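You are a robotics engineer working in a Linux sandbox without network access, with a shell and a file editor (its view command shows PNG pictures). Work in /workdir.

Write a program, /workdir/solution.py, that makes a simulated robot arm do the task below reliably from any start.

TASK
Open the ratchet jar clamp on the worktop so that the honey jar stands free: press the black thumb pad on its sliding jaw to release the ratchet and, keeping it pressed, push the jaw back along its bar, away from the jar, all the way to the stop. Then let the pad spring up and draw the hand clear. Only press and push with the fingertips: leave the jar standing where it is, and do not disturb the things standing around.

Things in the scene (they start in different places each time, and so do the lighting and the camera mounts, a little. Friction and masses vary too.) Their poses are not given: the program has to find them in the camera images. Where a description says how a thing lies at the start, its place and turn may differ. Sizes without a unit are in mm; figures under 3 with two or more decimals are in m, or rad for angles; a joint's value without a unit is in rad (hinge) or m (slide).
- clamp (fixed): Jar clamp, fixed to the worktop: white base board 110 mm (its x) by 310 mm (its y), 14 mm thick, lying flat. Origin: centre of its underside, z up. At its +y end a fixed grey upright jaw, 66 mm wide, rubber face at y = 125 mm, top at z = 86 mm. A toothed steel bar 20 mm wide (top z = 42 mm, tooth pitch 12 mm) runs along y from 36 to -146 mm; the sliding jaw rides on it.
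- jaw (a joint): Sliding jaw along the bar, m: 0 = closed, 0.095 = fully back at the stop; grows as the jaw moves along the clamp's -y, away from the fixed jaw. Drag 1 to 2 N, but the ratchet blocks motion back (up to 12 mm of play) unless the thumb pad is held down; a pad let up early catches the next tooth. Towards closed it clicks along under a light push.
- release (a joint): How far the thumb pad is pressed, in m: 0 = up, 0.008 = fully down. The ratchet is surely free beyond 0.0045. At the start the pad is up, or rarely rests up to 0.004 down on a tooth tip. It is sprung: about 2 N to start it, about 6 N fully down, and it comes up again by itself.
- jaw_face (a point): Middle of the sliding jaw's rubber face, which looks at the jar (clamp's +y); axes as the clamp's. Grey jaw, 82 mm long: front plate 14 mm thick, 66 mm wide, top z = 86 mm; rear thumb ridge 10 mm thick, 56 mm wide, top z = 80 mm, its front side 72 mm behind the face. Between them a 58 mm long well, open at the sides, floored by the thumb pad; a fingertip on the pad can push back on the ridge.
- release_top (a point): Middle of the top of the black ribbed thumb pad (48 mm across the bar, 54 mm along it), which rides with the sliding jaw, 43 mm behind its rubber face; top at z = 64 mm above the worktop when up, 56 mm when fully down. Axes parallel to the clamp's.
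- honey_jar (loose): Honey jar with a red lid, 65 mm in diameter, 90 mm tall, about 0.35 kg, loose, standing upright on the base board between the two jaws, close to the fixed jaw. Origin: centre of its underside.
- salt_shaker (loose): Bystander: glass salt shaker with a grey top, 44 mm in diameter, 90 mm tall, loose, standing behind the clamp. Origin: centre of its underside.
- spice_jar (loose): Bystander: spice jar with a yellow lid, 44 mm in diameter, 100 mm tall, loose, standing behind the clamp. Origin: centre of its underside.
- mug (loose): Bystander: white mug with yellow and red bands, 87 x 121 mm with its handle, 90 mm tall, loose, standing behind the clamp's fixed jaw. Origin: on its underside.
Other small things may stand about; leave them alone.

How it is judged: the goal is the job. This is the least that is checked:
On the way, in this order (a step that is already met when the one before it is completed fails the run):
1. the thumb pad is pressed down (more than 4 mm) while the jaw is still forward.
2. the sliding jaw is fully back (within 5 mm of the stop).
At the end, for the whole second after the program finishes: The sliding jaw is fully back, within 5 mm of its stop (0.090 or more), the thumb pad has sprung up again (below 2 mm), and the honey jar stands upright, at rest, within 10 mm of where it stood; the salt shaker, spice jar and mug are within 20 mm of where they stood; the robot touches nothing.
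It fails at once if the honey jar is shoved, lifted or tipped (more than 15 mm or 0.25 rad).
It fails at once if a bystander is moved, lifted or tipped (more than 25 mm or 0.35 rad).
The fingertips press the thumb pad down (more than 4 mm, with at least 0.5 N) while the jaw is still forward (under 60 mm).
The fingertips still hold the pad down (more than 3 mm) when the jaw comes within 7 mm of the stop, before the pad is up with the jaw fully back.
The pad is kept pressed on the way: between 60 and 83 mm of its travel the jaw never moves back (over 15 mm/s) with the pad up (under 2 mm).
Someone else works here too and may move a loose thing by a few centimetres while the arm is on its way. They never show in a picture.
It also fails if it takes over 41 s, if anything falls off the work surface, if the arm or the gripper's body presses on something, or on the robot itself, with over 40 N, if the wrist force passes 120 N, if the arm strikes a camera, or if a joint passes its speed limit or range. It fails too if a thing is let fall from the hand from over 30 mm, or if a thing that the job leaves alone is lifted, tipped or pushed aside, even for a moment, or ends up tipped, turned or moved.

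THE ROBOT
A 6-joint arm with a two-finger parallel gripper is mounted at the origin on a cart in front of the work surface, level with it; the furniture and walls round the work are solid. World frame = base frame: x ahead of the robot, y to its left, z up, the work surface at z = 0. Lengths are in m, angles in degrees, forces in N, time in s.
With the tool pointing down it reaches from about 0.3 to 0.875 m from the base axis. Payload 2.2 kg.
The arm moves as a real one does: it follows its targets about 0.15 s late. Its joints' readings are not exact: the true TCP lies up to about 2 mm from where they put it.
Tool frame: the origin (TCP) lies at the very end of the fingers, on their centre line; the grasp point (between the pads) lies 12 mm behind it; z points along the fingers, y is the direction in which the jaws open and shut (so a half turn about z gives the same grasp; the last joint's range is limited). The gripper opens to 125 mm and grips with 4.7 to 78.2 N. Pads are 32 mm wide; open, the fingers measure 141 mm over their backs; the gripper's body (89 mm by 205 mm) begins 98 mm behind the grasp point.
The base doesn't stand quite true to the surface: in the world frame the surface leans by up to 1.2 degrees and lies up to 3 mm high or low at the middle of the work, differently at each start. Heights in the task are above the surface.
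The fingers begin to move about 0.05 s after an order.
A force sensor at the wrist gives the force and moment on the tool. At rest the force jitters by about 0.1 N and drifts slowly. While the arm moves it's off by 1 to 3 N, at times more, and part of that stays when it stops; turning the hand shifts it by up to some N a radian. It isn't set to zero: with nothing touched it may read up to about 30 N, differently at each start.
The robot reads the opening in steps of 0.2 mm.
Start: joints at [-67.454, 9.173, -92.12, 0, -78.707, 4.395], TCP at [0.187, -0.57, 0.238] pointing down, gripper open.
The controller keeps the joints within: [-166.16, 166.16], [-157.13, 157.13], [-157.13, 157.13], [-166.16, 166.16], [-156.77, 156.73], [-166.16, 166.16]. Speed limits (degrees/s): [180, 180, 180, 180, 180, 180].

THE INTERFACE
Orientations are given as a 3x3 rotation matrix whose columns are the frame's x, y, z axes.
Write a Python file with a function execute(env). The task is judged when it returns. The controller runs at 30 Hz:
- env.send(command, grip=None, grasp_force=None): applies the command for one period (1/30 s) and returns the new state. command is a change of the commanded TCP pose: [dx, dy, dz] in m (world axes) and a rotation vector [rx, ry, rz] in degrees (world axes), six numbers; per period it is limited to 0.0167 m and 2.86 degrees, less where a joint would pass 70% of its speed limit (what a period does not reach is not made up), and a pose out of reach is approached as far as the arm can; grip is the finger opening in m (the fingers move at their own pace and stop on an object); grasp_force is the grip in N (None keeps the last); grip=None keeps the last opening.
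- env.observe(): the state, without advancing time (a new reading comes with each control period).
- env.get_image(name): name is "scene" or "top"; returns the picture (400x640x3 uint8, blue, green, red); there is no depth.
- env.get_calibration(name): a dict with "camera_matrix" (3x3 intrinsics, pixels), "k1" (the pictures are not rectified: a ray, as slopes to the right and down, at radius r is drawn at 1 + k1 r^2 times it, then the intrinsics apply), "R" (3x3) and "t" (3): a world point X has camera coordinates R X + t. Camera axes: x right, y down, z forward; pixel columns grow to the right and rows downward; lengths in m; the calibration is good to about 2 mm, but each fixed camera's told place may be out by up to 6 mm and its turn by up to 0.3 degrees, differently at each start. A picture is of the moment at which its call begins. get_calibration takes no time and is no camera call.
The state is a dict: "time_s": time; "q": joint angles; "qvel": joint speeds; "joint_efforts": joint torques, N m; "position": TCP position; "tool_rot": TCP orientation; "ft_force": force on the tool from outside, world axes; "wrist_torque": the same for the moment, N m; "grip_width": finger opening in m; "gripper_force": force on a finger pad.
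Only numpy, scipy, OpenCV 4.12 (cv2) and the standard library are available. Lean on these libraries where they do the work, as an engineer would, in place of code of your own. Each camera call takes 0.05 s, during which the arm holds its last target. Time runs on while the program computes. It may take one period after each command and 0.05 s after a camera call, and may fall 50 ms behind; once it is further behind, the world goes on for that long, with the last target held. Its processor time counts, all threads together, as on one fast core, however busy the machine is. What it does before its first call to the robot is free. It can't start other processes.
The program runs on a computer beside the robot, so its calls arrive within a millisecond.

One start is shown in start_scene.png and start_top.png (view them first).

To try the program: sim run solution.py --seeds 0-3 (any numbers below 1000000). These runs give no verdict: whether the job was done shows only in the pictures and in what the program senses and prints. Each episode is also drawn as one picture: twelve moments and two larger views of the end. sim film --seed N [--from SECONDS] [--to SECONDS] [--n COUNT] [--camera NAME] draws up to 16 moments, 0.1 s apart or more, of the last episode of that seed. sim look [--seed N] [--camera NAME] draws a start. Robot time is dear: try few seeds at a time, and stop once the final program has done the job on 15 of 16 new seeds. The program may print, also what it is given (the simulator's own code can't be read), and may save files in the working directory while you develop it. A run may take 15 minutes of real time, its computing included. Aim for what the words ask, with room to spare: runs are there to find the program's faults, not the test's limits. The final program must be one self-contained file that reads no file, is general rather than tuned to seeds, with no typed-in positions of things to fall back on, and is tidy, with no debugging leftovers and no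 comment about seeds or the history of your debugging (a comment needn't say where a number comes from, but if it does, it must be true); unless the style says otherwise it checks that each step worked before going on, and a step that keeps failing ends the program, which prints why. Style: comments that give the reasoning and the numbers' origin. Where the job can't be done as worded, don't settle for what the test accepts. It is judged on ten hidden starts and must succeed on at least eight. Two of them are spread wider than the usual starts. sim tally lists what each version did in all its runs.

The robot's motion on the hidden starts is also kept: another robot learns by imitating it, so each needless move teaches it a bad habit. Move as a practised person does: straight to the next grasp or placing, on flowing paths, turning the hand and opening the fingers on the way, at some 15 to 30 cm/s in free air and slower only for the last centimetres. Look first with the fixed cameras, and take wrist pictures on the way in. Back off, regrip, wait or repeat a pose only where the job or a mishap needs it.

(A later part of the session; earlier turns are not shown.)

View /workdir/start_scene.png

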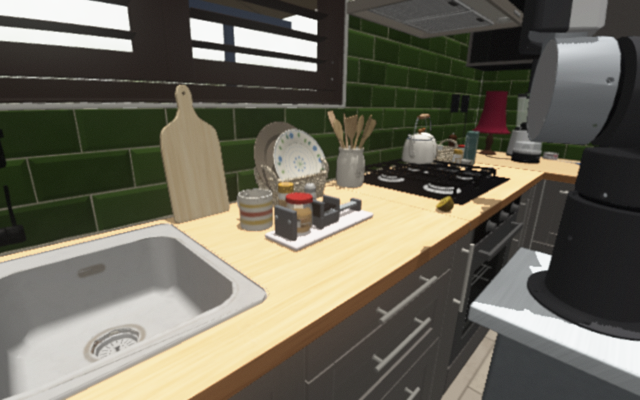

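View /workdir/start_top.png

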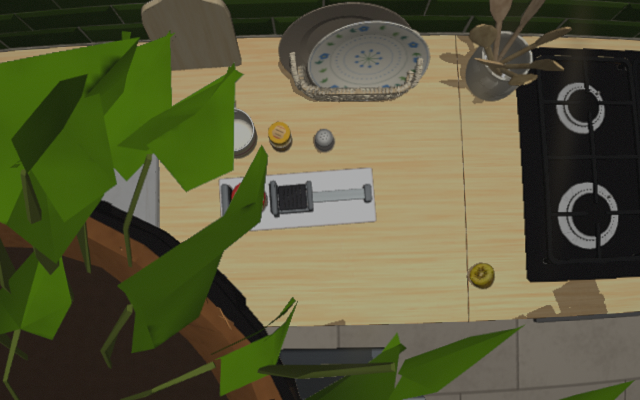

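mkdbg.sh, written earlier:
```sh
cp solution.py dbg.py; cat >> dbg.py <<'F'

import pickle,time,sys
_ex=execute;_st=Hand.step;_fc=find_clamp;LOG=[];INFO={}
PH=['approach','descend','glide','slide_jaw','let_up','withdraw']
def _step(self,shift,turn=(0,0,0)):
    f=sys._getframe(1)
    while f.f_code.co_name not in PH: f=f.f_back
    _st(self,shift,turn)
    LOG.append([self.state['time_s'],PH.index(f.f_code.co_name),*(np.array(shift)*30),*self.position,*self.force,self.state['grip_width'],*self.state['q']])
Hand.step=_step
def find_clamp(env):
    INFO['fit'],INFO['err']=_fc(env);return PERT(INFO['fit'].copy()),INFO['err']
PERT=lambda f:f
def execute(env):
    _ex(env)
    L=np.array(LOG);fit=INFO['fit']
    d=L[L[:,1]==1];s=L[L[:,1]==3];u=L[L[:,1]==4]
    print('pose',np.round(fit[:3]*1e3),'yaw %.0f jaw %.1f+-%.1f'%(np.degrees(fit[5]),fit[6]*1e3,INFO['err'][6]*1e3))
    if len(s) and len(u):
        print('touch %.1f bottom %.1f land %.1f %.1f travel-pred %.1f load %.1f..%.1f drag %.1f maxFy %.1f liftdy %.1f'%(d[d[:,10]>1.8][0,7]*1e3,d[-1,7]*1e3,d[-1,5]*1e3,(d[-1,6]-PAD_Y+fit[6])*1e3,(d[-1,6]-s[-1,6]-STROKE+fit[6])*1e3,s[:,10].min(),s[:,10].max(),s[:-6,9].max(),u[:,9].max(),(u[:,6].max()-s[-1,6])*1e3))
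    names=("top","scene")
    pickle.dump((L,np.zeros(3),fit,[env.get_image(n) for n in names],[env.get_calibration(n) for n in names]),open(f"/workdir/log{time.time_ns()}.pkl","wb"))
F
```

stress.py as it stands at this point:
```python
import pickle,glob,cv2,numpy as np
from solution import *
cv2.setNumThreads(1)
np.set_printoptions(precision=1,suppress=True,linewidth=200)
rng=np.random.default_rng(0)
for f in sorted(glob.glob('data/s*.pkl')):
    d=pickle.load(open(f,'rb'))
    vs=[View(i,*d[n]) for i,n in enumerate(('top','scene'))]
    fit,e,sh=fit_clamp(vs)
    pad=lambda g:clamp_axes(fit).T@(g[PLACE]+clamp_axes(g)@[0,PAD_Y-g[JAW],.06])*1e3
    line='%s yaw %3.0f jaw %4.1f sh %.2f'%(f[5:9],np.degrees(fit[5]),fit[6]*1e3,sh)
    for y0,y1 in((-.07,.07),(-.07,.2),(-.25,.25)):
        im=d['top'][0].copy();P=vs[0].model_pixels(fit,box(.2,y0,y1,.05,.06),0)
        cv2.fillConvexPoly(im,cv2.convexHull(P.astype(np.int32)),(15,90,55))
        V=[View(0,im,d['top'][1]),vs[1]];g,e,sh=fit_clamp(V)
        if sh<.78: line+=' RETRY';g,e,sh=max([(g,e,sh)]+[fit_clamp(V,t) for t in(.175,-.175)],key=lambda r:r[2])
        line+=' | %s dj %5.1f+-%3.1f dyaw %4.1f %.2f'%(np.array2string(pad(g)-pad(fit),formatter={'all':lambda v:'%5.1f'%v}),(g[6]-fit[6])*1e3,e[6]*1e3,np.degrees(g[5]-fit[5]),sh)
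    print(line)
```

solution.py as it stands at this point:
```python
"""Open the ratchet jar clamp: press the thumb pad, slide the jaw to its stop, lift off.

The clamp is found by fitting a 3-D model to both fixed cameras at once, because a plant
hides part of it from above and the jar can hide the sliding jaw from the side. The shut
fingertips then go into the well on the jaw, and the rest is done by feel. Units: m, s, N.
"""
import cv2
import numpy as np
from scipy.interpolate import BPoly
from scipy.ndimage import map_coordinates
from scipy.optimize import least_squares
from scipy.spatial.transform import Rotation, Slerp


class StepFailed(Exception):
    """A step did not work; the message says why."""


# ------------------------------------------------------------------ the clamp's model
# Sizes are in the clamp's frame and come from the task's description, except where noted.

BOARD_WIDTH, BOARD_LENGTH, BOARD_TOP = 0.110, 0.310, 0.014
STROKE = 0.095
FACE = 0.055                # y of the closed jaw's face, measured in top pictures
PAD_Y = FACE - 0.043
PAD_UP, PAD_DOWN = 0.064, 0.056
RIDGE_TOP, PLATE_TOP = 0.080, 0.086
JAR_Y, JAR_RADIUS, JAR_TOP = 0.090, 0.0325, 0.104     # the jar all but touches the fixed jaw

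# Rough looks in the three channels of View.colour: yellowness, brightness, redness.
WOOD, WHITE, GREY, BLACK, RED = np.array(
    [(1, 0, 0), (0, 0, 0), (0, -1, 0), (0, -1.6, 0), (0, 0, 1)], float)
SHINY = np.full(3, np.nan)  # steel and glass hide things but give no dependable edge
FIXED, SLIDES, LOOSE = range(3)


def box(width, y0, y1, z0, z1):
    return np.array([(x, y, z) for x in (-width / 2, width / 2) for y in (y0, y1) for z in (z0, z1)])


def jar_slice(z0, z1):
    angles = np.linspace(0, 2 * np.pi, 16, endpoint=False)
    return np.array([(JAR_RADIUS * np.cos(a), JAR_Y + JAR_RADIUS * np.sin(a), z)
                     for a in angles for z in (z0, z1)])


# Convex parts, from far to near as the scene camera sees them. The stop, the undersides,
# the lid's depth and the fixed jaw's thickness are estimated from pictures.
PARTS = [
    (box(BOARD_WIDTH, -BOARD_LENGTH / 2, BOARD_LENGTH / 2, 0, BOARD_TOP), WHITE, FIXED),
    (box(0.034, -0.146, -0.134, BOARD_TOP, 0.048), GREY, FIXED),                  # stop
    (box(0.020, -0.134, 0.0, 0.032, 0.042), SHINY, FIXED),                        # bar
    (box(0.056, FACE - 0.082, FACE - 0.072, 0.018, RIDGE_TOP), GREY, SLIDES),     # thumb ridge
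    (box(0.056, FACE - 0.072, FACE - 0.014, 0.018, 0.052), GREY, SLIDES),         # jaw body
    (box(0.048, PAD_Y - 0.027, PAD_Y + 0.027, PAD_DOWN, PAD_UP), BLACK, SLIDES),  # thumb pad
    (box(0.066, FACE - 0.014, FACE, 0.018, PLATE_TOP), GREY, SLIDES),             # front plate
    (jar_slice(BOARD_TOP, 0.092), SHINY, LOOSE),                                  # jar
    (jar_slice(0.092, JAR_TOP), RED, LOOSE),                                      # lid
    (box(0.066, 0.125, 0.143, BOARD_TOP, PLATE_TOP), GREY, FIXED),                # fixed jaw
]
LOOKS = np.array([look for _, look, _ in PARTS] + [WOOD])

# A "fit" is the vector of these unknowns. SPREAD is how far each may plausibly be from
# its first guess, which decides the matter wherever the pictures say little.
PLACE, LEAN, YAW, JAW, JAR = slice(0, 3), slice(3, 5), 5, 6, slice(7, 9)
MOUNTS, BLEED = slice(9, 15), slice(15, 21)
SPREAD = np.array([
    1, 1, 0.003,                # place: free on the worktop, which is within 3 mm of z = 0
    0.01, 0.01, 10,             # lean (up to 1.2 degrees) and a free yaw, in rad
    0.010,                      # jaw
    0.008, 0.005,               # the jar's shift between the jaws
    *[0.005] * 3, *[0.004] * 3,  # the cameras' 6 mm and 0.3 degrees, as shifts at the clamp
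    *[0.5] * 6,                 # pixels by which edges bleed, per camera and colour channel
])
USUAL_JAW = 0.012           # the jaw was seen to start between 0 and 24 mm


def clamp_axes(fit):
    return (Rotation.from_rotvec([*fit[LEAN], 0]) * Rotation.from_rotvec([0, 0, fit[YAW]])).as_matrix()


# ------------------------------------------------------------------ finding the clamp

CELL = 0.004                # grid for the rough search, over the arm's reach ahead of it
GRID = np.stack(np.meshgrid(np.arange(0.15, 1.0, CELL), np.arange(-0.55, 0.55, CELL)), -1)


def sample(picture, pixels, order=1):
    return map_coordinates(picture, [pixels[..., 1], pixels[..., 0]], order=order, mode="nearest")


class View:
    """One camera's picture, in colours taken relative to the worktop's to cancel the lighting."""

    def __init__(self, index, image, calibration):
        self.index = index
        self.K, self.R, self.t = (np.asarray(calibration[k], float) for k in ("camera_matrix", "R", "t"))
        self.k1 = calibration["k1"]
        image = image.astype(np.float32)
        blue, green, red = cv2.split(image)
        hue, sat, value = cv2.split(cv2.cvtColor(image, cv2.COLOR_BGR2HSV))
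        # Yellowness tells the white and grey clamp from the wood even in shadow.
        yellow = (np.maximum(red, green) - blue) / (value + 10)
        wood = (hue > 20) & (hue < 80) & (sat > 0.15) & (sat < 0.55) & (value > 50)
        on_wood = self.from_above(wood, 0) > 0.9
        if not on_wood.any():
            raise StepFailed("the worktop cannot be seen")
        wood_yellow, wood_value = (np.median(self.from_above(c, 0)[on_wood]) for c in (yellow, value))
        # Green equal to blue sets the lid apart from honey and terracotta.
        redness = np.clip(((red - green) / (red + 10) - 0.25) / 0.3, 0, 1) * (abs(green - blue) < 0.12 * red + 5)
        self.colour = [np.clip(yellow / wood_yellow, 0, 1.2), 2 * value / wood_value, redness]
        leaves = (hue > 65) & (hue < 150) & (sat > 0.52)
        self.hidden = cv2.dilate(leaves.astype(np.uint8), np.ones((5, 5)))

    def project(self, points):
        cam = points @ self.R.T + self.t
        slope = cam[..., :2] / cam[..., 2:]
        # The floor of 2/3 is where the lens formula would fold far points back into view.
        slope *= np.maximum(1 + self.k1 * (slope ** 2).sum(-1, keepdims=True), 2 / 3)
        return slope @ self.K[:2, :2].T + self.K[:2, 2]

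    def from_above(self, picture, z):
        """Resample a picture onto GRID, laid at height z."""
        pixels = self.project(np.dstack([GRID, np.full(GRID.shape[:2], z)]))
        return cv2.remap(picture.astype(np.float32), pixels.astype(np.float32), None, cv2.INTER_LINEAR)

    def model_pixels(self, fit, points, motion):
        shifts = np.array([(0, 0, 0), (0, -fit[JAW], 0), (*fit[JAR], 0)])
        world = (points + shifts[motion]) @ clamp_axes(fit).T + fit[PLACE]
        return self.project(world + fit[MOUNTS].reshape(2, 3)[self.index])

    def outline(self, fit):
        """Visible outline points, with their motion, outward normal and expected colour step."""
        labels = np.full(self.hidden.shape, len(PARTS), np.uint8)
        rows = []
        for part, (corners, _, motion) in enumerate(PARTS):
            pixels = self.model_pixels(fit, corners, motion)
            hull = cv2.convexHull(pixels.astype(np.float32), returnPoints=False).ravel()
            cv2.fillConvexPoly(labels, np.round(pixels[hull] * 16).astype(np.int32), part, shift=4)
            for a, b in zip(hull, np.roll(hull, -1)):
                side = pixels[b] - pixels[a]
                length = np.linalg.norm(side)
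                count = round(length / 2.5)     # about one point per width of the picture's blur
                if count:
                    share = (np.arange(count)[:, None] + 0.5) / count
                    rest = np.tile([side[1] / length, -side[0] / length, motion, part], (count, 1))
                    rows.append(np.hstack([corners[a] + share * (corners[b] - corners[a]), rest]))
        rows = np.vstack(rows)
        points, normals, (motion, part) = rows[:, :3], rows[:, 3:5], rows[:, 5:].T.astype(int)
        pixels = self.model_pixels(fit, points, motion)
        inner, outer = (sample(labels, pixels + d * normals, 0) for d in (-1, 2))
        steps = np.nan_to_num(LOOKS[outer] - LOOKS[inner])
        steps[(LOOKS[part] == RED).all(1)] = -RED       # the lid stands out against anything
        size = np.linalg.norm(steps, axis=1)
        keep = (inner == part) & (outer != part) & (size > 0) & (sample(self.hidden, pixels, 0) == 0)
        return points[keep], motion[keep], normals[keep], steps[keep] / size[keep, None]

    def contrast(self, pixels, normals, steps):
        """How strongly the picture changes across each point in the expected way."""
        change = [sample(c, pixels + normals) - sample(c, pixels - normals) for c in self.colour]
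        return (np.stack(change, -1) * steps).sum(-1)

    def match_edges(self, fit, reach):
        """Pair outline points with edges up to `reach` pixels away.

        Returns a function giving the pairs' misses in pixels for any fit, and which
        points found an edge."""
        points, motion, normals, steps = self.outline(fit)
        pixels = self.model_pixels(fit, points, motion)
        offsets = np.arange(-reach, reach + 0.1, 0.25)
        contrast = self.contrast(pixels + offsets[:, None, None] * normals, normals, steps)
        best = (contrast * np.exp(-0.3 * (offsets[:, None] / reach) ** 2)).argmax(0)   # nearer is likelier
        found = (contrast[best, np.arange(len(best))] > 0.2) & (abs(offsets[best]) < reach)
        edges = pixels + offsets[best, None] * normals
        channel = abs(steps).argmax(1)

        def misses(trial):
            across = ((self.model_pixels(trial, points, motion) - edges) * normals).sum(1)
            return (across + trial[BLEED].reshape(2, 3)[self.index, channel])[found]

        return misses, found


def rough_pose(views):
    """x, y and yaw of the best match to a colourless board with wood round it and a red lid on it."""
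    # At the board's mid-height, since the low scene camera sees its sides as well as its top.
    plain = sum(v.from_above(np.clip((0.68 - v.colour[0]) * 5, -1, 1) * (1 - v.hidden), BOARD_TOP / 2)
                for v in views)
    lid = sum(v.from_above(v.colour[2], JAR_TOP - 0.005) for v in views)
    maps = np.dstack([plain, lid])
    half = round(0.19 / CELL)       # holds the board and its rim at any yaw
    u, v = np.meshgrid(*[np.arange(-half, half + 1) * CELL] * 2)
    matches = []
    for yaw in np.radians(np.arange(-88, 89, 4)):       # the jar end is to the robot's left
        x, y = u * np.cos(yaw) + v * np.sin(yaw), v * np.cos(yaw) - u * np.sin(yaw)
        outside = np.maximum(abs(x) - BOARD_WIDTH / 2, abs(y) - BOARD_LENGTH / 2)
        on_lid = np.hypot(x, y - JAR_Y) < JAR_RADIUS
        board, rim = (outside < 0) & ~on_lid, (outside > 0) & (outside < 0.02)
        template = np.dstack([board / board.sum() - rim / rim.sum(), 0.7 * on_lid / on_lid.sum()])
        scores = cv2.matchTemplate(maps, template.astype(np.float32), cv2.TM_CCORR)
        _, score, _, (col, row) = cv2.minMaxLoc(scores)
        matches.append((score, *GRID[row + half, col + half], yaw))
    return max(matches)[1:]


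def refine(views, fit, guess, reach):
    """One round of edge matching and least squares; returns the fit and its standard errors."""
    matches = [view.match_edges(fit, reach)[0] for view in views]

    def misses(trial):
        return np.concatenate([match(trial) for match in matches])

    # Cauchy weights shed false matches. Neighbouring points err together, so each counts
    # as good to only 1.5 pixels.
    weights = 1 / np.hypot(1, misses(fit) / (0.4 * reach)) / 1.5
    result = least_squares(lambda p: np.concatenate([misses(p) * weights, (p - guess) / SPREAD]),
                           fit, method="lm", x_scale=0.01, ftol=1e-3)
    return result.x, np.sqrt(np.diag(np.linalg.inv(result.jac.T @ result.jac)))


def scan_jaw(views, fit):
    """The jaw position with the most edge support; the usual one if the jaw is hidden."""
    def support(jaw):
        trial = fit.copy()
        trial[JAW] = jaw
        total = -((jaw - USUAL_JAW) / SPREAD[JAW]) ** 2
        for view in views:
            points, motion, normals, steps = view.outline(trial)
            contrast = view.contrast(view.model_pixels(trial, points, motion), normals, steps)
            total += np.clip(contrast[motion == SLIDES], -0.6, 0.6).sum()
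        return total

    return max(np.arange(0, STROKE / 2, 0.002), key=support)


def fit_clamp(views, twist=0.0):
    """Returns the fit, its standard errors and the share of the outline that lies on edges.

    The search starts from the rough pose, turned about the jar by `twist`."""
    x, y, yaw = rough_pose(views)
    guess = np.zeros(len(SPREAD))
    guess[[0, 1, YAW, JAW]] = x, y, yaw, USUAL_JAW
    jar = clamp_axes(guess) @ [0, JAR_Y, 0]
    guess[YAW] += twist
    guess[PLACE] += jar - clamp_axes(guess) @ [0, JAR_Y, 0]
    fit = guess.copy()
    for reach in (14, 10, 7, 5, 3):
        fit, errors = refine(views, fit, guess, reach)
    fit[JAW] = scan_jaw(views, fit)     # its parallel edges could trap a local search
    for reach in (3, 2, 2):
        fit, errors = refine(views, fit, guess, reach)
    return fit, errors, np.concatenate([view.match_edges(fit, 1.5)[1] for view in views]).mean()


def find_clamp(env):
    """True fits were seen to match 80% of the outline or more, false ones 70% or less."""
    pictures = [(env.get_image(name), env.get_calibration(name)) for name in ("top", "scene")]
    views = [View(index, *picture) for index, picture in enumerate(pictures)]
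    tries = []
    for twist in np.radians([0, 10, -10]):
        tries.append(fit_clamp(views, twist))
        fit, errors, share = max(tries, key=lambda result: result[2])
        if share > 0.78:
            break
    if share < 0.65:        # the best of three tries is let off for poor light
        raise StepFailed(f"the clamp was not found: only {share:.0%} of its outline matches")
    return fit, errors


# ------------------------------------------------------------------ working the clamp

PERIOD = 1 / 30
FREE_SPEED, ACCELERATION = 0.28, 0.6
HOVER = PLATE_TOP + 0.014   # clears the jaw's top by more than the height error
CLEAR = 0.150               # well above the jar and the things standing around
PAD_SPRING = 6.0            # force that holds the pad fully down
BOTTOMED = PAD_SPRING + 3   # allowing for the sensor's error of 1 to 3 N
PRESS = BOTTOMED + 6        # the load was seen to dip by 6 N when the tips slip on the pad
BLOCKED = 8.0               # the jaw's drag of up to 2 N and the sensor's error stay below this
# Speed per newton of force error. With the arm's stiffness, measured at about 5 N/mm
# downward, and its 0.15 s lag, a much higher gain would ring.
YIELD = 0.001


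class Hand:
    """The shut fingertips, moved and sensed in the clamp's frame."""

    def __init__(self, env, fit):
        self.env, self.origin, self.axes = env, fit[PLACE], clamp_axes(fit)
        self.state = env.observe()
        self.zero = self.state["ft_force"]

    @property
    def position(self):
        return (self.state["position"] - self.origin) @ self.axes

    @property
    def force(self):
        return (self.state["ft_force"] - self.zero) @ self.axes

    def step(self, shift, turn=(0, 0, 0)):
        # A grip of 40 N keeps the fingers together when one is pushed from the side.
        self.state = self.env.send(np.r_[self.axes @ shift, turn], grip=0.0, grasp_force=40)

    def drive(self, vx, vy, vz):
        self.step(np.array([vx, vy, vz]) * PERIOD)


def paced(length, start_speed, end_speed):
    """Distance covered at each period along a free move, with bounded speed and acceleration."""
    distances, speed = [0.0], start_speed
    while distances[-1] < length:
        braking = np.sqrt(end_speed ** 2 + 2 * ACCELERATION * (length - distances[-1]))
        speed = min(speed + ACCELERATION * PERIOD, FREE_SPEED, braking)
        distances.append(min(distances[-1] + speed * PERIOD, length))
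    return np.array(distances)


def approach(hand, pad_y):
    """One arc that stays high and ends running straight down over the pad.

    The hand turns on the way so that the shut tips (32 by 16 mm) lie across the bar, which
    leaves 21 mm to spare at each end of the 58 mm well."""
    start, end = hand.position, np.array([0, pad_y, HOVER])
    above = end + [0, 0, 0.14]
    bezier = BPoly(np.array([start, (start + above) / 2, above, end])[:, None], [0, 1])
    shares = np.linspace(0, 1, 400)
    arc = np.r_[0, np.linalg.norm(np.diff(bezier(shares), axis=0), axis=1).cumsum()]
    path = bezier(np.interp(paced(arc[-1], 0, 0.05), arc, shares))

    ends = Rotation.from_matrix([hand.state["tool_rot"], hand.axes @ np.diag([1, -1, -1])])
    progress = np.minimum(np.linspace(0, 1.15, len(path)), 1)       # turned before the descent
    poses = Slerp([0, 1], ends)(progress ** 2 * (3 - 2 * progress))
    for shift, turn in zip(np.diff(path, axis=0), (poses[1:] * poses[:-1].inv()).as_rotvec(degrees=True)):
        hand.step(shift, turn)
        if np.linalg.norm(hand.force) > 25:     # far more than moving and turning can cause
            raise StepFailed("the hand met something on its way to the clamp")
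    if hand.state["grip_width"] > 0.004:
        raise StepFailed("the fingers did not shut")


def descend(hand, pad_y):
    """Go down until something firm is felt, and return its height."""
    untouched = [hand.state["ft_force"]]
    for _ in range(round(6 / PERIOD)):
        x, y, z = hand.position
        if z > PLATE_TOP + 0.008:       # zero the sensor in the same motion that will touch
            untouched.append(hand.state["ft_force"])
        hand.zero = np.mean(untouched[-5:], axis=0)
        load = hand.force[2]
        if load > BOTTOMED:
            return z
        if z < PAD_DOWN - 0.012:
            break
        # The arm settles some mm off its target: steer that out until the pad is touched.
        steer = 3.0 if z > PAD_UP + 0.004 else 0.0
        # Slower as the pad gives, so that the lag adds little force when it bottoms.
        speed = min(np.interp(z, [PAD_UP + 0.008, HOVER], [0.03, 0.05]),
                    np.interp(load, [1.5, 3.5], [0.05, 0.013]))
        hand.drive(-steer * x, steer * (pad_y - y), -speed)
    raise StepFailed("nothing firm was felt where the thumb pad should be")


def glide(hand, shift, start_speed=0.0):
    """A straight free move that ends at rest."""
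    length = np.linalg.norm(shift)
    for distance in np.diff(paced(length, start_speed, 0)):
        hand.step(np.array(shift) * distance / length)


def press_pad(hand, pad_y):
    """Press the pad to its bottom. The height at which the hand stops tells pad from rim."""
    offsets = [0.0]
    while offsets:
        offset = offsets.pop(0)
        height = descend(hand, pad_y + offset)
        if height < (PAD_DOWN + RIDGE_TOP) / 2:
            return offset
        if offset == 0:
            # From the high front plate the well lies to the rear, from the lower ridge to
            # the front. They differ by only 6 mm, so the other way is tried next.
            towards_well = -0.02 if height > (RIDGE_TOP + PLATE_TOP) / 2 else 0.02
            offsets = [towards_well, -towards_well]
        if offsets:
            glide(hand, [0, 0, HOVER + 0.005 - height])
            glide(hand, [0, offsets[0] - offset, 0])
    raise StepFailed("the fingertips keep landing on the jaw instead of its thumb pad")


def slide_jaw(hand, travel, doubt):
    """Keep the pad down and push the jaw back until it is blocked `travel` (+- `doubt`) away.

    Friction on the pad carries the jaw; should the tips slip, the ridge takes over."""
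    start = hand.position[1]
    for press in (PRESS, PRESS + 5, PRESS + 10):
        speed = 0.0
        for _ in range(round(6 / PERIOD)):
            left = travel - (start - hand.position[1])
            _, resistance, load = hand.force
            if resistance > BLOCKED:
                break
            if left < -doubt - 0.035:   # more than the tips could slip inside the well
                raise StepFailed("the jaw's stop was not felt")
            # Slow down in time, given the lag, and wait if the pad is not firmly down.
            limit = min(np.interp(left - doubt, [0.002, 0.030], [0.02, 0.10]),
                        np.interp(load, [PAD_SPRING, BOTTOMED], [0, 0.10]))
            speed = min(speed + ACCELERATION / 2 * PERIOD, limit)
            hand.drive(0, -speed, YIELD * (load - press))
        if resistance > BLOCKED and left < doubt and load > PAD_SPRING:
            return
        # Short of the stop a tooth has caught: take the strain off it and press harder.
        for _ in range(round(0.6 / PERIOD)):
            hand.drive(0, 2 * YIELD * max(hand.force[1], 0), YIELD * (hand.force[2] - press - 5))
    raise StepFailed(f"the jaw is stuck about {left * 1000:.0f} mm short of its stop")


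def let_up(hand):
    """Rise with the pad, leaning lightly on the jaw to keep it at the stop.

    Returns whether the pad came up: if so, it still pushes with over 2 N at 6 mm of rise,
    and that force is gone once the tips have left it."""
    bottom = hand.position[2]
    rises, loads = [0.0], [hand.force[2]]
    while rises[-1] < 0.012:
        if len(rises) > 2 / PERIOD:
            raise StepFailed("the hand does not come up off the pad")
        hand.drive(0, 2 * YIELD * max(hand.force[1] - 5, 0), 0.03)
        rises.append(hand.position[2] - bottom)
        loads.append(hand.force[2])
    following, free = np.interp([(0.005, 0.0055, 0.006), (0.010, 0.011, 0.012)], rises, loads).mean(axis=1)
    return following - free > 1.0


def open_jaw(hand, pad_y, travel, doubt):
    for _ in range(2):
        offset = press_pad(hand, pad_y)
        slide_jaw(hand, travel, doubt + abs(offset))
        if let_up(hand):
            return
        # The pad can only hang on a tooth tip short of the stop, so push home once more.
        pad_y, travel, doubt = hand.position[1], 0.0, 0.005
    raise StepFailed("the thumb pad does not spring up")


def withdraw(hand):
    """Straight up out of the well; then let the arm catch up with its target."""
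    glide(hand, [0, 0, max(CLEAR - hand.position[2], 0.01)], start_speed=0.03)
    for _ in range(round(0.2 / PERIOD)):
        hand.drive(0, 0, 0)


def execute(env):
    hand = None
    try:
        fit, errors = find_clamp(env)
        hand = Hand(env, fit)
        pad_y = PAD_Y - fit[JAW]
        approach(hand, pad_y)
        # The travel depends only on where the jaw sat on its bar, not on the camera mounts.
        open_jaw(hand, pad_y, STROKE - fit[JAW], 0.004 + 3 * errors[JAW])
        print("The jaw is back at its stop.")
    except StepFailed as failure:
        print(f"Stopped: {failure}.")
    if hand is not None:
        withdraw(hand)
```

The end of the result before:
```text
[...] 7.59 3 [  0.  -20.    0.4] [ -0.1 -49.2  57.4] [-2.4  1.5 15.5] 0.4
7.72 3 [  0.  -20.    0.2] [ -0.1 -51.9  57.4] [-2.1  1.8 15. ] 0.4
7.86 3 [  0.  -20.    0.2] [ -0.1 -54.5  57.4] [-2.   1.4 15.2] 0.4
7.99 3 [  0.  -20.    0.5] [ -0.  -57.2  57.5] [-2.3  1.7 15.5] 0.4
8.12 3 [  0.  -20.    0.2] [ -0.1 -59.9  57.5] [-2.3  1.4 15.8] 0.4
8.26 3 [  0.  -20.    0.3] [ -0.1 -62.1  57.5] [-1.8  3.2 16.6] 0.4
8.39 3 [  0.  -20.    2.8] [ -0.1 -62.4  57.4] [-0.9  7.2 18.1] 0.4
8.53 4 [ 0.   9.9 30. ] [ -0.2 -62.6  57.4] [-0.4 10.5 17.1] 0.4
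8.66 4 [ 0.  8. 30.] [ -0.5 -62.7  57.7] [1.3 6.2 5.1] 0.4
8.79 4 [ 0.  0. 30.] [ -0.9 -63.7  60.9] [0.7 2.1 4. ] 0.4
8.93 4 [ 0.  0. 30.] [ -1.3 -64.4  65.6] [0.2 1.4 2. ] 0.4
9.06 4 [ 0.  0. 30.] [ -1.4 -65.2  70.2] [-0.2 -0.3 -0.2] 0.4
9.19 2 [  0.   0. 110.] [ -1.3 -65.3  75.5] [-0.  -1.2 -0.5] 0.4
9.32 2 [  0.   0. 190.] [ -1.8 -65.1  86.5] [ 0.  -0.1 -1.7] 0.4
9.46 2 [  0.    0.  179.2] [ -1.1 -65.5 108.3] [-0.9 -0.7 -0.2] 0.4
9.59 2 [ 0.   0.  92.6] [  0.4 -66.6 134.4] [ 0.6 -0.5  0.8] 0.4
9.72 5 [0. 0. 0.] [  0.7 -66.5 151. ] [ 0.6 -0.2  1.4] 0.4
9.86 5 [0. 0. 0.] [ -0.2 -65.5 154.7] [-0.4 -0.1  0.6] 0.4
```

```bash
cd /workdir; mv log*.pkl old/; python3 - <<'E'
s=open('solution.py').read()
def rep(a,b):
    global s
    assert a in s,a
    s=s.replace(a,b)
rep("""    *[0.005] * 3, *[0.004] * 3,  # the cameras' 6 mm and 0.3 degrees, as shifts at the clamp
""","""    # Each camera's 6 mm and 0.3 degrees, as a shift of the clamp along the camera's axes.
    0.005, 0.005, 0.004,        # top
    0.004, 0.004, 0.015,        # scene: its range rests on apparent size, so is trusted less
""")
rep("self.project(world + fit[MOUNTS].reshape(2, 3)[self.index])","self.project(world + fit[MOUNTS].reshape(2, 3)[self.index] @ self.R)")
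rep('''"""True fits were seen to match 80% of the outline or more, false ones 70% or less."""''','''"""True fits were seen to match 80% of the outline or more, badly false ones about 50%."""''')
rep("if share < 0.65:        # the best of three tries is let off for poor light","if share < 0.65:")
rep("dip by 6 N when","dip by 6 to 7 N when")
open('solution.py','w').write(s)
E
export OMP_NUM_THREADS=1 OPENBLAS_NUM_THREADS=1
python3 - <<'E'
import pickle,glob
from solution import *
A=[]
for f in sorted(glob.glob('data/s*.pkl')):
    d=pickle.load(open(f,'rb'));fit,e,sh=fit_clamp([View(i,*d[n]) for i,n in enumerate(('top','scene'))]);A.append([fit[2]*1e3,*fit[9:15]*1e3,sh])
print(np.mean(A,0).round(1),np.std(A,0).round(1),np.min(A,0).round(2))
E
python3 stress.py | cut -c1-200 | awk '{print}' | head -24; sim run solution.py --seeds 2000-2007
```

```text
[-0.2 -1.7  0.5  0.4  0.6 -0.4 12.1  0.9] [1.4 2.2 2.6 1.1 2.  2.6 5.1 0. ] [-2.65 -7.12 -3.21 -2.78 -3.63 -5.51  0.93  0.83]
s000 yaw  18 jaw  9.6 sh 0.96 | [  0.0   1.0  -0.1] dj  -1.1+-3.0 dyaw -0.1 0.97 | [  0.0   1.0  -0.1] dj  -1.1+-3.0 dyaw -0.1 0.97 | [  0.8  -9.1  -1.0] dj  -1.5+-3.0 dyaw -0.3 0.98
s001 yaw   9 jaw -0.3 sh 0.96 | [  0.1  -0.1   0.2] dj   0.2+-2.8 dyaw -0.1 0.96 | [  0.2  -0.5   0.3] dj   0.5+-2.8 dyaw -0.3 0.98 | [  3.8  -2.6  -0.1] dj   0.3+-2.9 dyaw -0.3 0.98
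s002 yaw  40 jaw 17.1 sh 0.95 | [ -0.1   5.6   0.2] dj  -5.5+-5.5 dyaw  0.0 0.96 | [  0.1   7.4   0.7] dj  -6.9+-5.7 dyaw  0.1 1.00 | [  0.2  -7.8  -0.6] dj  -7.7+-5.8 dyaw  0.0 1.00
s003 yaw -14 jaw  9.5 sh 0.87 | [ -0.3   2.1   0.0] dj  -2.0+-1.6 dyaw  0.0 0.89 | [  1.1   0.8  -0.6] dj  -1.4+-1.7 dyaw -0.6 0.94 | [ -5.8   1.8  -0.1] dj  -0.3+-1.7 dyaw -1.5 0.97
s004 yaw  35 jaw 10.4 sh 0.98 | [ -0.0  -1.6   0.1] dj   1.6+-10.0 dyaw -0.0 0.99 | [ -0.1   0.3   0.4] dj   0.3+-8.1 dyaw  0.3 0.99 | [  3.1 -25.3  -1.8] dj   0.7+-8.7 dyaw  0.3 0.99
s005 yaw  -2 jaw 13.6 sh 0.90 | [ -0.4   3.8   0.2] dj  -3.8+-2.3 dyaw  0.0 0.89 | [  0.7   2.6  -0.4] dj  -3.5+-2.3 dyaw -0.5 0.94 | [ 13.3  -9.4  -1.8] dj  -2.4+-2.3 dyaw -1.0 0.93
s006 yaw   6 jaw 15.2 sh 0.94 | [ -0.2   5.7   0.1] dj  -5.8+-3.5 dyaw  0.0 0.96 | [  0.8   3.3  -0.6] dj  -4.5+-3.5 dyaw -0.4 0.97 | [ 12.2 -11.9  -2.3] dj  -4.7+-3.5 dyaw -0.7 0.93
s007 yaw -14 jaw  3.6 sh 0.83 | [ -0.2   1.2   0.1] dj  -1.2+-1.6 dyaw  0.0 0.82 | [  2.2  -0.6  -0.7] dj   0.2+-1.5 dyaw -1.2 0.93 | [  1.8  -3.0  -0.9] dj   0.8+-1.6 dyaw -1.9 0.91
s008 yaw  -7 jaw 22.3 sh 0.92 | [ -0.3   3.0   0.4] dj  -3.1+-1.9 dyaw -0.1 0.95 | [ -0.1   2.8   0.3] dj  -2.9+-1.9 dyaw -0.2 0.95 | [ 12.6  -4.6  -0.8] dj  -2.2+-2.0 dyaw -0.7 0.93
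s009 yaw   6 jaw  5.6 sh 0.94 | [ -0.3   2.7  -0.0] dj  -2.7+-2.3 dyaw -0.0 0.94 | [  0.4   2.5  -0.5] dj  -3.0+-2.4 dyaw -0.2 0.97 | [ -1.1  -0.8  -0.6] dj  -3.3+-2.5 dyaw -0.4 0.96
s010 yaw  -5 jaw 11.3 sh 0.94 | [ -0.0   1.4   0.0] dj  -1.5+-1.9 dyaw -0.2 0.95 | [  0.7  -0.0  -0.3] dj  -0.3+-2.0 dyaw -0.6 0.96 | [ 11.4 -11.8  -1.7] dj   0.3+-2.0 dyaw -1.2 0.97
s011 yaw -36 jaw 23.7 sh 0.93 | [ -0.1   0.2   0.2] dj  -0.2+-1.1 dyaw  0.0 0.94 | [  0.1   0.1   0.5] dj  -0.1+-1.2 dyaw -0.2 0.96 | [  0.4   1.2   0.6] dj   0.2+-1.3 dyaw -0.4 0.96
s012 yaw  -4 jaw 15.3 sh 0.91 | [ -0.1   1.6   0.0] dj  -1.6+-1.7 dyaw  0.0 0.90 | [ -0.0   1.7   0.4] dj  -1.4+-1.8 dyaw -0.1 0.92 | [  5.6  -5.2  -0.3] dj  -1.3+-1.9 dyaw -0.2 0.90
s013 yaw  37 jaw 11.4 sh 0.91 | [ -0.1   0.6   0.1] dj  -0.5+-7.9 dyaw -0.0 0.87 | [ -0.2   1.5   0.4] dj  -1.1+-8.0 dyaw -0.5 0.98 | [ -1.1  -8.5  -0.5] dj  -1.2+-8.0 dyaw -0.6 0.97
s014 yaw  -1 jaw  3.9 sh 0.92 | [ -0.1   2.1   0.1] dj  -2.1+-2.0 dyaw  0.0 0.94 | [  0.7   0.1  -0.3] dj  -0.2+-1.9 dyaw -0.4 0.94 | [  4.7  -8.0  -1.2] dj   0.3+-1.9 dyaw -1.1 0.96
s015 yaw -40 jaw 10.1 sh 0.87 | [ -0.0  -0.2  -0.0] dj   0.3+-1.1 dyaw  0.0 0.84 | [  1.9  -0.8  -0.1] dj   1.0+-1.0 dyaw -1.0 0.85 | [  3.3  -3.7  -0.2] dj   1.2+-1.1 dyaw -2.2 0.81
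s016 yaw   1 jaw 22.8 sh 0.92 | [ -0.1   6.7   0.1] dj  -6.8+-2.5 dyaw -0.0 0.95 | [  0.6   5.4  -0.8] dj  -6.6+-2.7 dyaw -0.1 0.95 | [  4.1   4.7  -1.1] dj  -6.3+-2.7 dyaw -0.0 0.94
s017 yaw -17 jaw  0.4 sh 0.86 | [  0.1   0.2  -0.0] dj  -0.3+-1.3 dyaw  0.0 0.87 | [  3.3  -0.7  -0.1] dj   1.1+-1.5 dyaw -1.2 0.89 | [ 17.8  -4.1  -1.3] dj   1.5+-1.5 dyaw -1.3 0.90
s018 yaw -19 jaw  3.2 sh 0.90 | [ -0.5   1.4   0.4] dj  -1.5+-1.4 dyaw -0.0 0.91 | [  0.4   1.1   0.5] dj  -1.1+-1.5 dyaw -0.6 0.96 | [  5.7  -5.1  -0.2] dj  -0.6+-1.7 dyaw -1.3 0.95
s019 yaw -27 jaw  1.4 sh 0.90 | [ -0.1  -0.1   0.1] dj   0.2+-1.4 dyaw -0.0 0.89 | [  1.1   0.1   0.3] dj   0.5+-1.3 dyaw -0.7 0.95 | [  1.8  -2.2   0.2] dj   0.7+-1.4 dyaw -1.2 0.93
s020 yaw   2 jaw 11.7 sh 0.97 | [ -0.0   1.6   0.1] dj  -1.7+-2.3 dyaw  0.0 0.97 | [  0.7   0.7  -0.6] dj  -1.6+-2.4 dyaw -0.2 0.96 | [  7.3  -7.5  -1.6] dj  -1.2+-2.3 dyaw -0.3 0.96
s021 yaw  21 jaw 14.2 sh 0.94 | [ -0.2   5.4   0.1] dj  -5.4+-5.1 dyaw  0.0 0.97 | [  0.2   3.4  -0.8] dj  -4.5+-5.4 dyaw  0.4 0.98 | [  5.3 -19.4  -3.1] dj  -5.1+-5.3 dyaw  0.1 0.94
s022 yaw  19 jaw 10.1 sh 0.93 | [ -0.0   1.5  -0.0] dj  -1.5+-4.4 dyaw -0.0 0.95 | [ -0.1   1.3  -0.1] dj  -1.5+-4.5 dyaw -0.1 0.96 RETRY | [ -0.8  -0.9  -0.1] dj  -0.6+-4.5 dyaw -0.2 0.95
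s023 yaw  -7 jaw  0.1 sh 0.97 | [  0.0   0.7   0.3] dj  -0.5+-1.8 dyaw -0.1 0.97 | [  0.3   0.2   0.2] dj  -0.2+-1.8 dyaw -0.3 0.97 | [  2.5  -3.0  -0.3] dj   0.1+-1.9 dyaw -0.6 0.96
seed 2000: ran (9.47 s, 0.43 s of it while the program computed)
  peaks (forces smoothed over 0.04 s; joint_speed as a share of its limit): {'wrist_N': 21.07, 'joint_speed': 0.2}
  printed:
    The jaw is back at its stop.
seed 2001: ran (9.43 s, 0.5 s of it while the program computed)
  peaks (forces smoothed over 0.04 s; joint_speed as a share of its limit): {'wrist_N': 22.37, 'joint_speed': 0.2}
  printed:
    The jaw is back at its stop.
seed 2002: ran (10.0 s, 0.5 s of it while the program computed)
  peaks (forces smoothed over 0.04 s; joint_speed as a share of its limit): {'wrist_N': 18.74, 'joint_speed': 0.2}
  printed:
    The jaw is back at its stop.
seed 2003: ran (9.29 s, 0.53 s of it while the program computed)
  peaks (forces smoothed over 0.04 s; joint_speed as a share of its limit): {'wrist_N': 21.89, 'joint_speed': 0.2}
  printed:
    The jaw is back at its stop.
seed 2004: ran (9.13 s, 0.5 s of it while the program computed)
  peaks (forces smoothed over 0.04 s; joint_speed as a share of its limit): {'wrist_N': 21.56, 'joint_speed': 0.18}
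  printed:
    The jaw is back at its stop.
seed 2005: ran (9.23 s, 0.5 s of it while the program computed)
  peaks (forces smoothed over 0.04 s; joint_speed as a share of its limit): {'wrist_N': 23.13, 'joint_speed': 0.22}
  printed:
    The jaw is back at its stop.
seed 2006: ran (9.73 s, 0.5 s of it while the program computed)
  peaks (forces smoothed over 0.04 s; joint_speed as a share of its limit): {'wrist_N': 20.95, 'joint_speed': 0.22}
  printed:
    The jaw is back at its stop.
seed 2007: ran (9.11 s, 0.51 s of it while the program computed)
  peaks (forces smoothed over 0.04 s; joint_speed as a share of its limit): {'wrist_N': 24.04, 'joint_speed': 0.21}
  printed:
    The jaw is back at its stop.
seed 2000 drawn, picture: /workdir/pics/film_44_2000.png
seed 2001 drawn, picture: /workdir/pics/film_44_2001.png
seed 2002 drawn, picture: /workdir/pics/film_44_2002.png
seed 2003 drawn, picture: /workdir/pics/film_44_2003.png
seed 2004 drawn, picture: /workdir/pics/film_44_2004.png
seed 2005 drawn, picture: /workdir/pics/film_44_2005.png
seed 2006 drawn, picture: /workdir/pics/film_44_2006.png
seed 2007 drawn, picture: /workdir/pics/film_44_2007.png
8 run
```

```bash
cd /workdir; sim run solution.py --seeds 2008-2015 | grep -v drawn; python3 - <<'E'
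import cv2,glob,numpy as np
fs=sorted(glob.glob('pics/film_*_20??.png'),key=lambda f:f[-8:])
o=[]
for f in fs:
    im=cv2.imread(f)
    a=cv2.resize(im[75:160,100:230],(390,255),interpolation=cv2.INTER_CUBIC);b=cv2.resize(im[825:995,800:1060],(390,255),interpolation=cv2.INTER_CUBIC)
    c=cv2.resize(im[830:1060,170:470],(332,255))
    r=np.hstack([a,b,c]);cv2.putText(r,f[-8:-4],(5,20),0,.7,(255,255,255),2);o.append(r)
for k in(0,1):cv2.imwrite(f'm{k+1}.png',np.hstack([np.vstack(o[8*k:8*k+4]),np.vstack(o[8*k+4:8*k+8])]))
E
```

View /workdir/m1.png

View /workdir/m2.png

```text
seed 2008: ran (9.57 s, 0.47 s of it while the program computed)
  peaks (forces smoothed over 0.04 s; joint_speed as a share of its limit): {'wrist_N': 20.67, 'joint_speed': 0.2}
  printed:
    The jaw is back at its stop.
seed 2009: ran (9.57 s, 0.51 s of it while the program computed)
  peaks (forces smoothed over 0.04 s; joint_speed as a share of its limit): {'wrist_N': 21.91, 'joint_speed': 0.22}
  printed:
    The jaw is back at its stop.
seed 2010: ran (9.37 s, 0.51 s of it while the program computed)
  peaks (forces smoothed over 0.04 s; joint_speed as a share of its limit): {'wrist_N': 21.38, 'joint_speed': 0.21}
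  printed:
    The jaw is back at its stop.
seed 2011: ran (9.29 s, 0.53 s of it while the program computed)
  peaks (forces smoothed over 0.04 s; joint_speed as a share of its limit): {'wrist_N': 21.26, 'joint_speed': 0.22}
  printed:
    The jaw is back at its stop.
seed 2012: ran (9.22 s, 0.48 s of it while the program computed)
  peaks (forces smoothed over 0.04 s; joint_speed as a share of its limit): {'wrist_N': 19.78, 'joint_speed': 0.2}
  printed:
    The jaw is back at its stop.
seed 2013: ran (9.42 s, 0.48 s of it while the program computed)
  peaks (forces smoothed over 0.04 s; joint_speed as a share of its limit): {'wrist_N': 21.4, 'joint_speed': 0.2}
  printed:
    The jaw is back at its stop.
seed 2014: ran (9.73 s, 0.7 s of it while the program computed)
  peaks (forces smoothed over 0.04 s; joint_speed as a share of its limit): {'wrist_N': 22.65, 'joint_speed': 0.19}
  printed:
    The jaw is back at its stop.
seed 2015: ran (9.09 s, 0.36 s of it while the program computed)
  peaks (forces smoothed over 0.04 s; joint_speed as a share of its limit): {'wrist_N': 22.39, 'joint_speed': 0.2}
  printed:
    The jaw is back at its stop.
8 run
```

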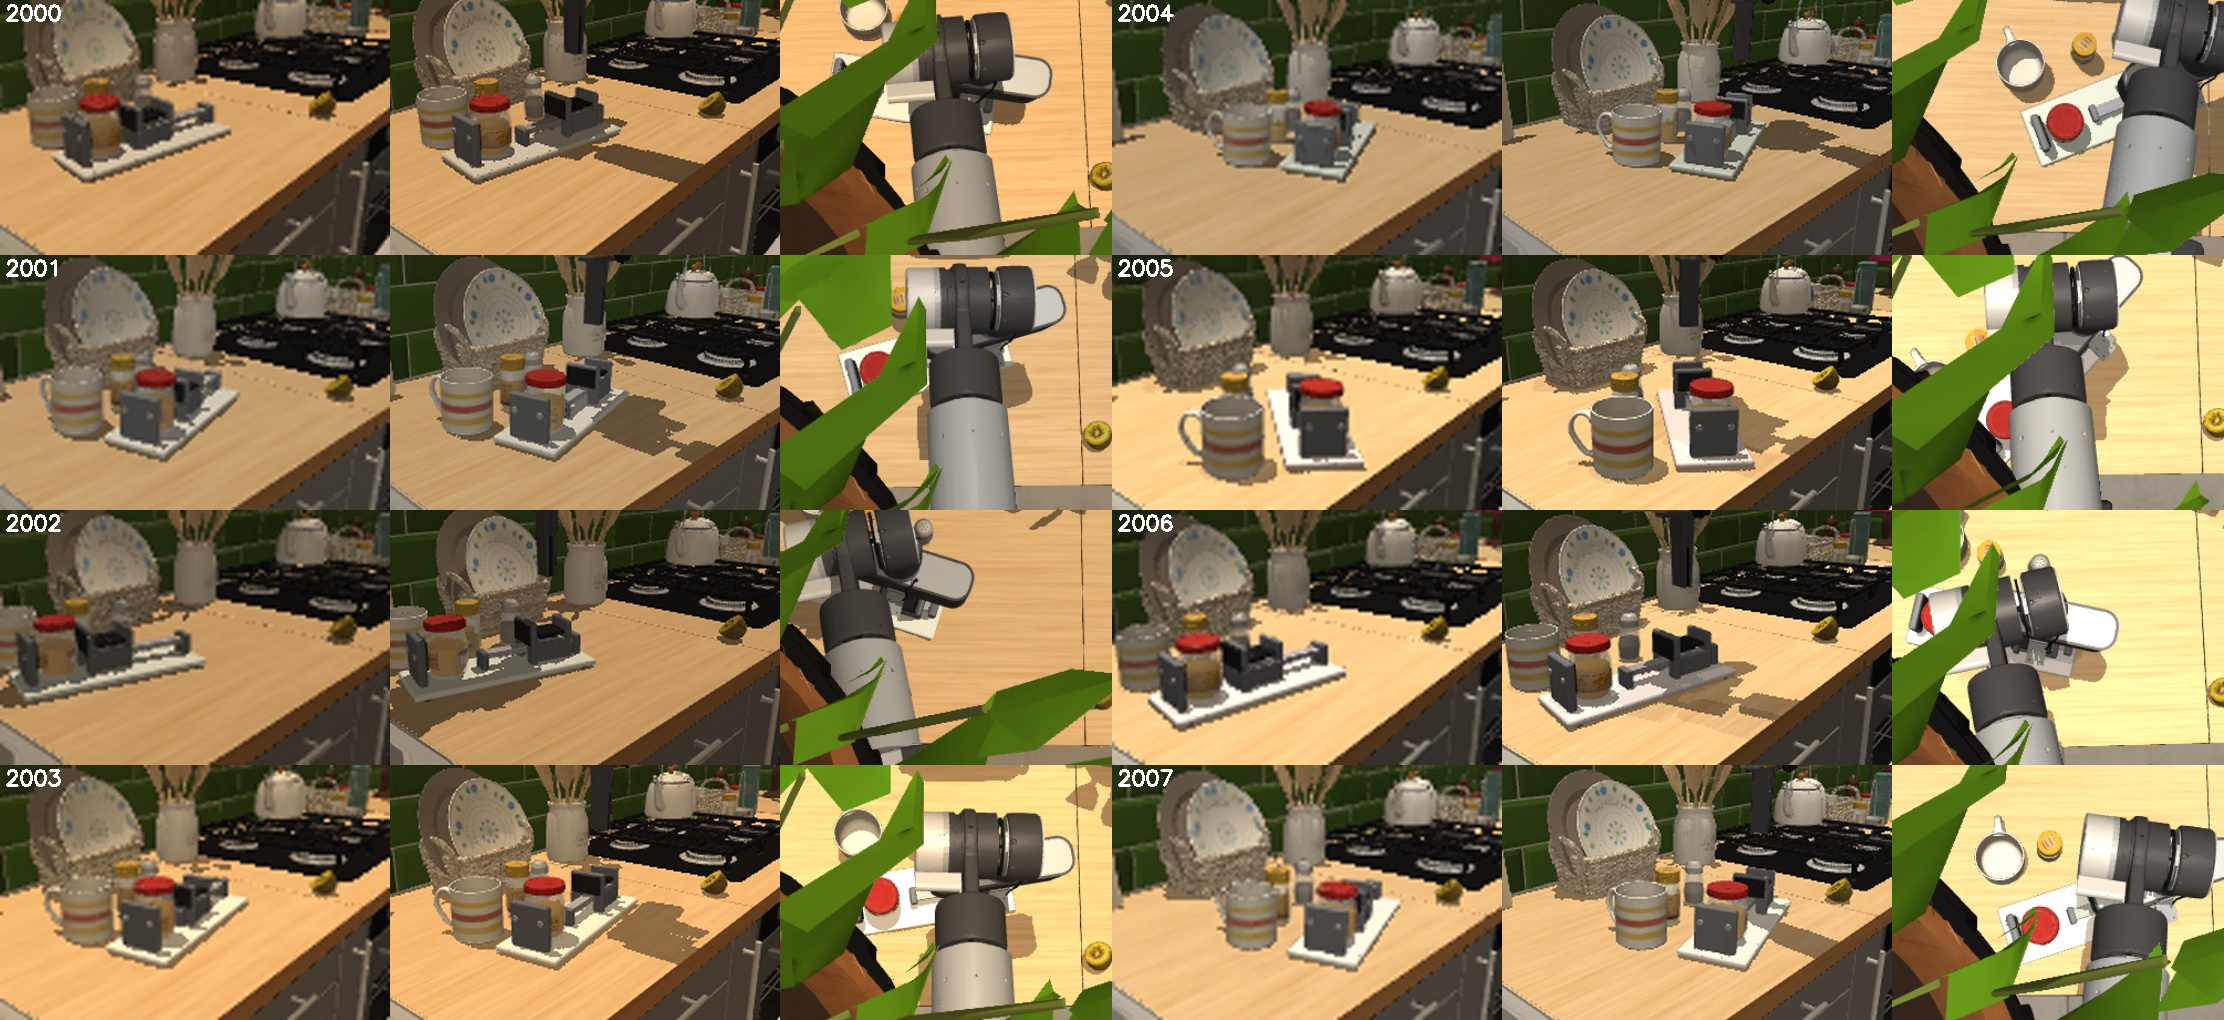

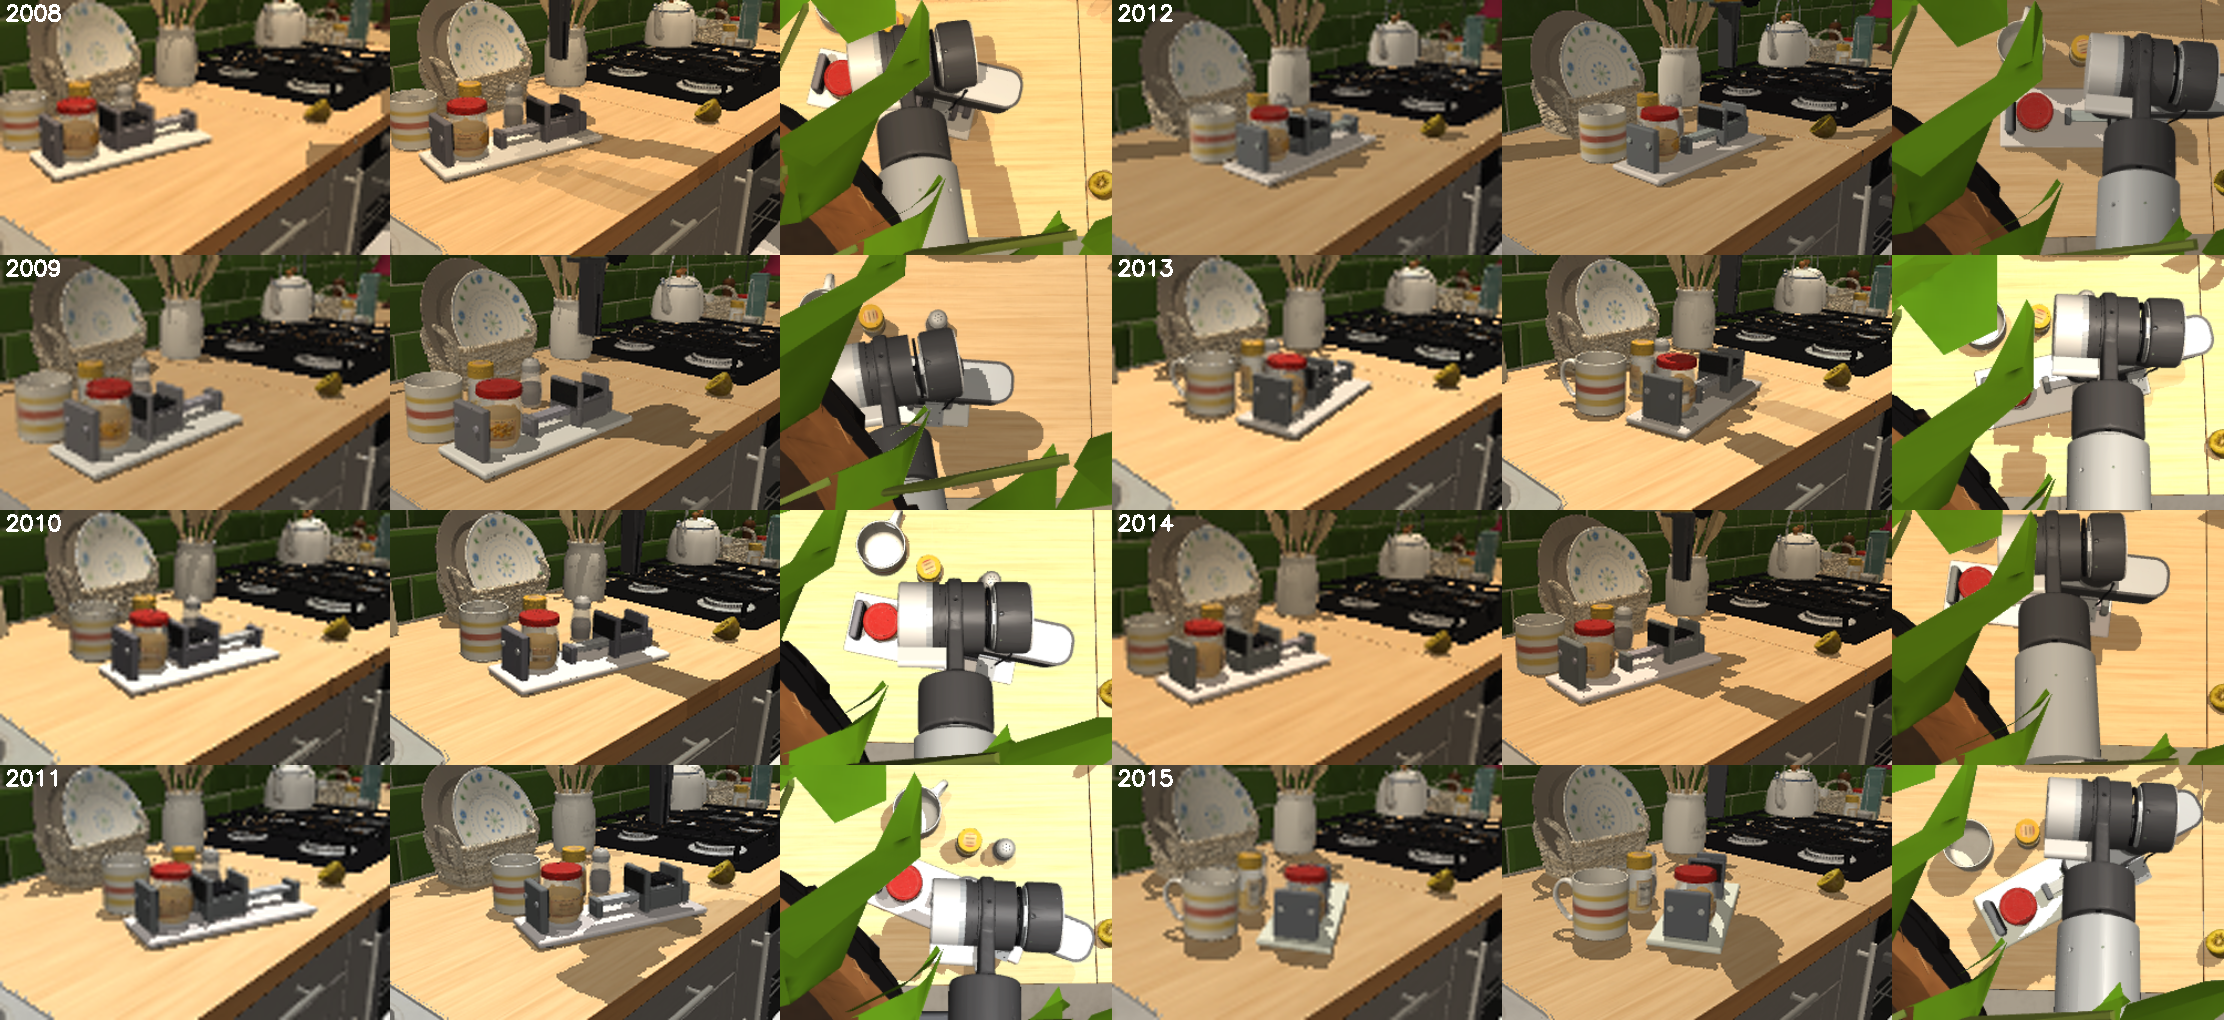

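```bash
cd /workdir; mkdir -p dev; mv cap.py exp.py vis.py tv.py rect.py pl.py dbg.py pert.py mkdbg.sh stress.py st2.py m1.png m2.png r.png data old dev/; rm -rf __pycache__; sim tally; grep -nE "seed|pickle|open\(|print" solution.py; sed -n '/^PERIOD/,$p' solution.py | head -30; ls
```

```text
version 1, cap.py: 1 runs, on seeds 0; peak wrist force 0 N, highest fall 0 mm, largest shift of a thing to be left alone 0 mm
version 2, cap.py: 24 runs, on seeds 0-23; peak wrist force 1 N, highest fall 0 mm, largest shift of a thing to be left alone 0 mm
version 3, exp.py: 1 runs, on seeds 4; peak wrist force 29 N, highest fall 0 mm, largest shift of a thing to be left alone 0 mm
version 4, dbg.py: 2 runs, on seeds 7,11; peak wrist force 27 N, highest fall 0 mm, largest shift of a thing to be left alone 0 mm
version 5, dbg.py: 6 runs, on seeds 100-105; peak wrist force 24 N, highest fall 0 mm, largest shift of a thing to be left alone 0 mm
version 6, pert.py: 2 runs, on seeds 100-101; peak wrist force 21 N, highest fall 0 mm, largest shift of a thing to be left alone 0 mm
version 7, solution.py as it stands: 16 runs, on seeds 2000-2015; peak wrist force 24 N, highest fall 0 mm, largest shift of a thing to be left alone 0 mm
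463:        print("The jaw is back at its stop.")
465:        print(f"Stopped: {failure}.")
PERIOD = 1 / 30
FREE_SPEED, ACCELERATION = 0.28, 0.6
HOVER = PLATE_TOP + 0.014   # clears the jaw's top by more than the height error
CLEAR = 0.150               # well above the jar and the things standing around
PAD_SPRING = 6.0            # force that holds the pad fully down
BOTTOMED = PAD_SPRING + 3   # allowing for the sensor's error of 1 to 3 N
PRESS = BOTTOMED + 6        # the load was seen to dip by 6 to 7 N when the tips slip on the pad
BLOCKED = 8.0               # the jaw's drag of up to 2 N and the sensor's error stay below this
# Speed per newton of force error. With the arm's stiffness, measured at about 5 N/mm
# downward, and its 0.15 s lag, a much higher gain would ring.
YIELD = 0.001


class Hand:
    """The shut fingertips, moved and sensed in the clamp's frame."""

    def __init__(self, env, fit):
        self.env, self.origin, self.axes = env, fit[PLACE], clamp_axes(fit)
        self.state = env.observe()
        self.zero = self.state["ft_force"]

    @property
    def position(self):
        return (self.state["position"] - self.origin) @ self.axes

    @property
    def force(self):
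        return (self.state["ft_force"] - self.zero) @ self.axes

    def step(self, shift, turn=(0, 0, 0)):
dev
pics
solution.py
start_scene.png
start_top.png
```

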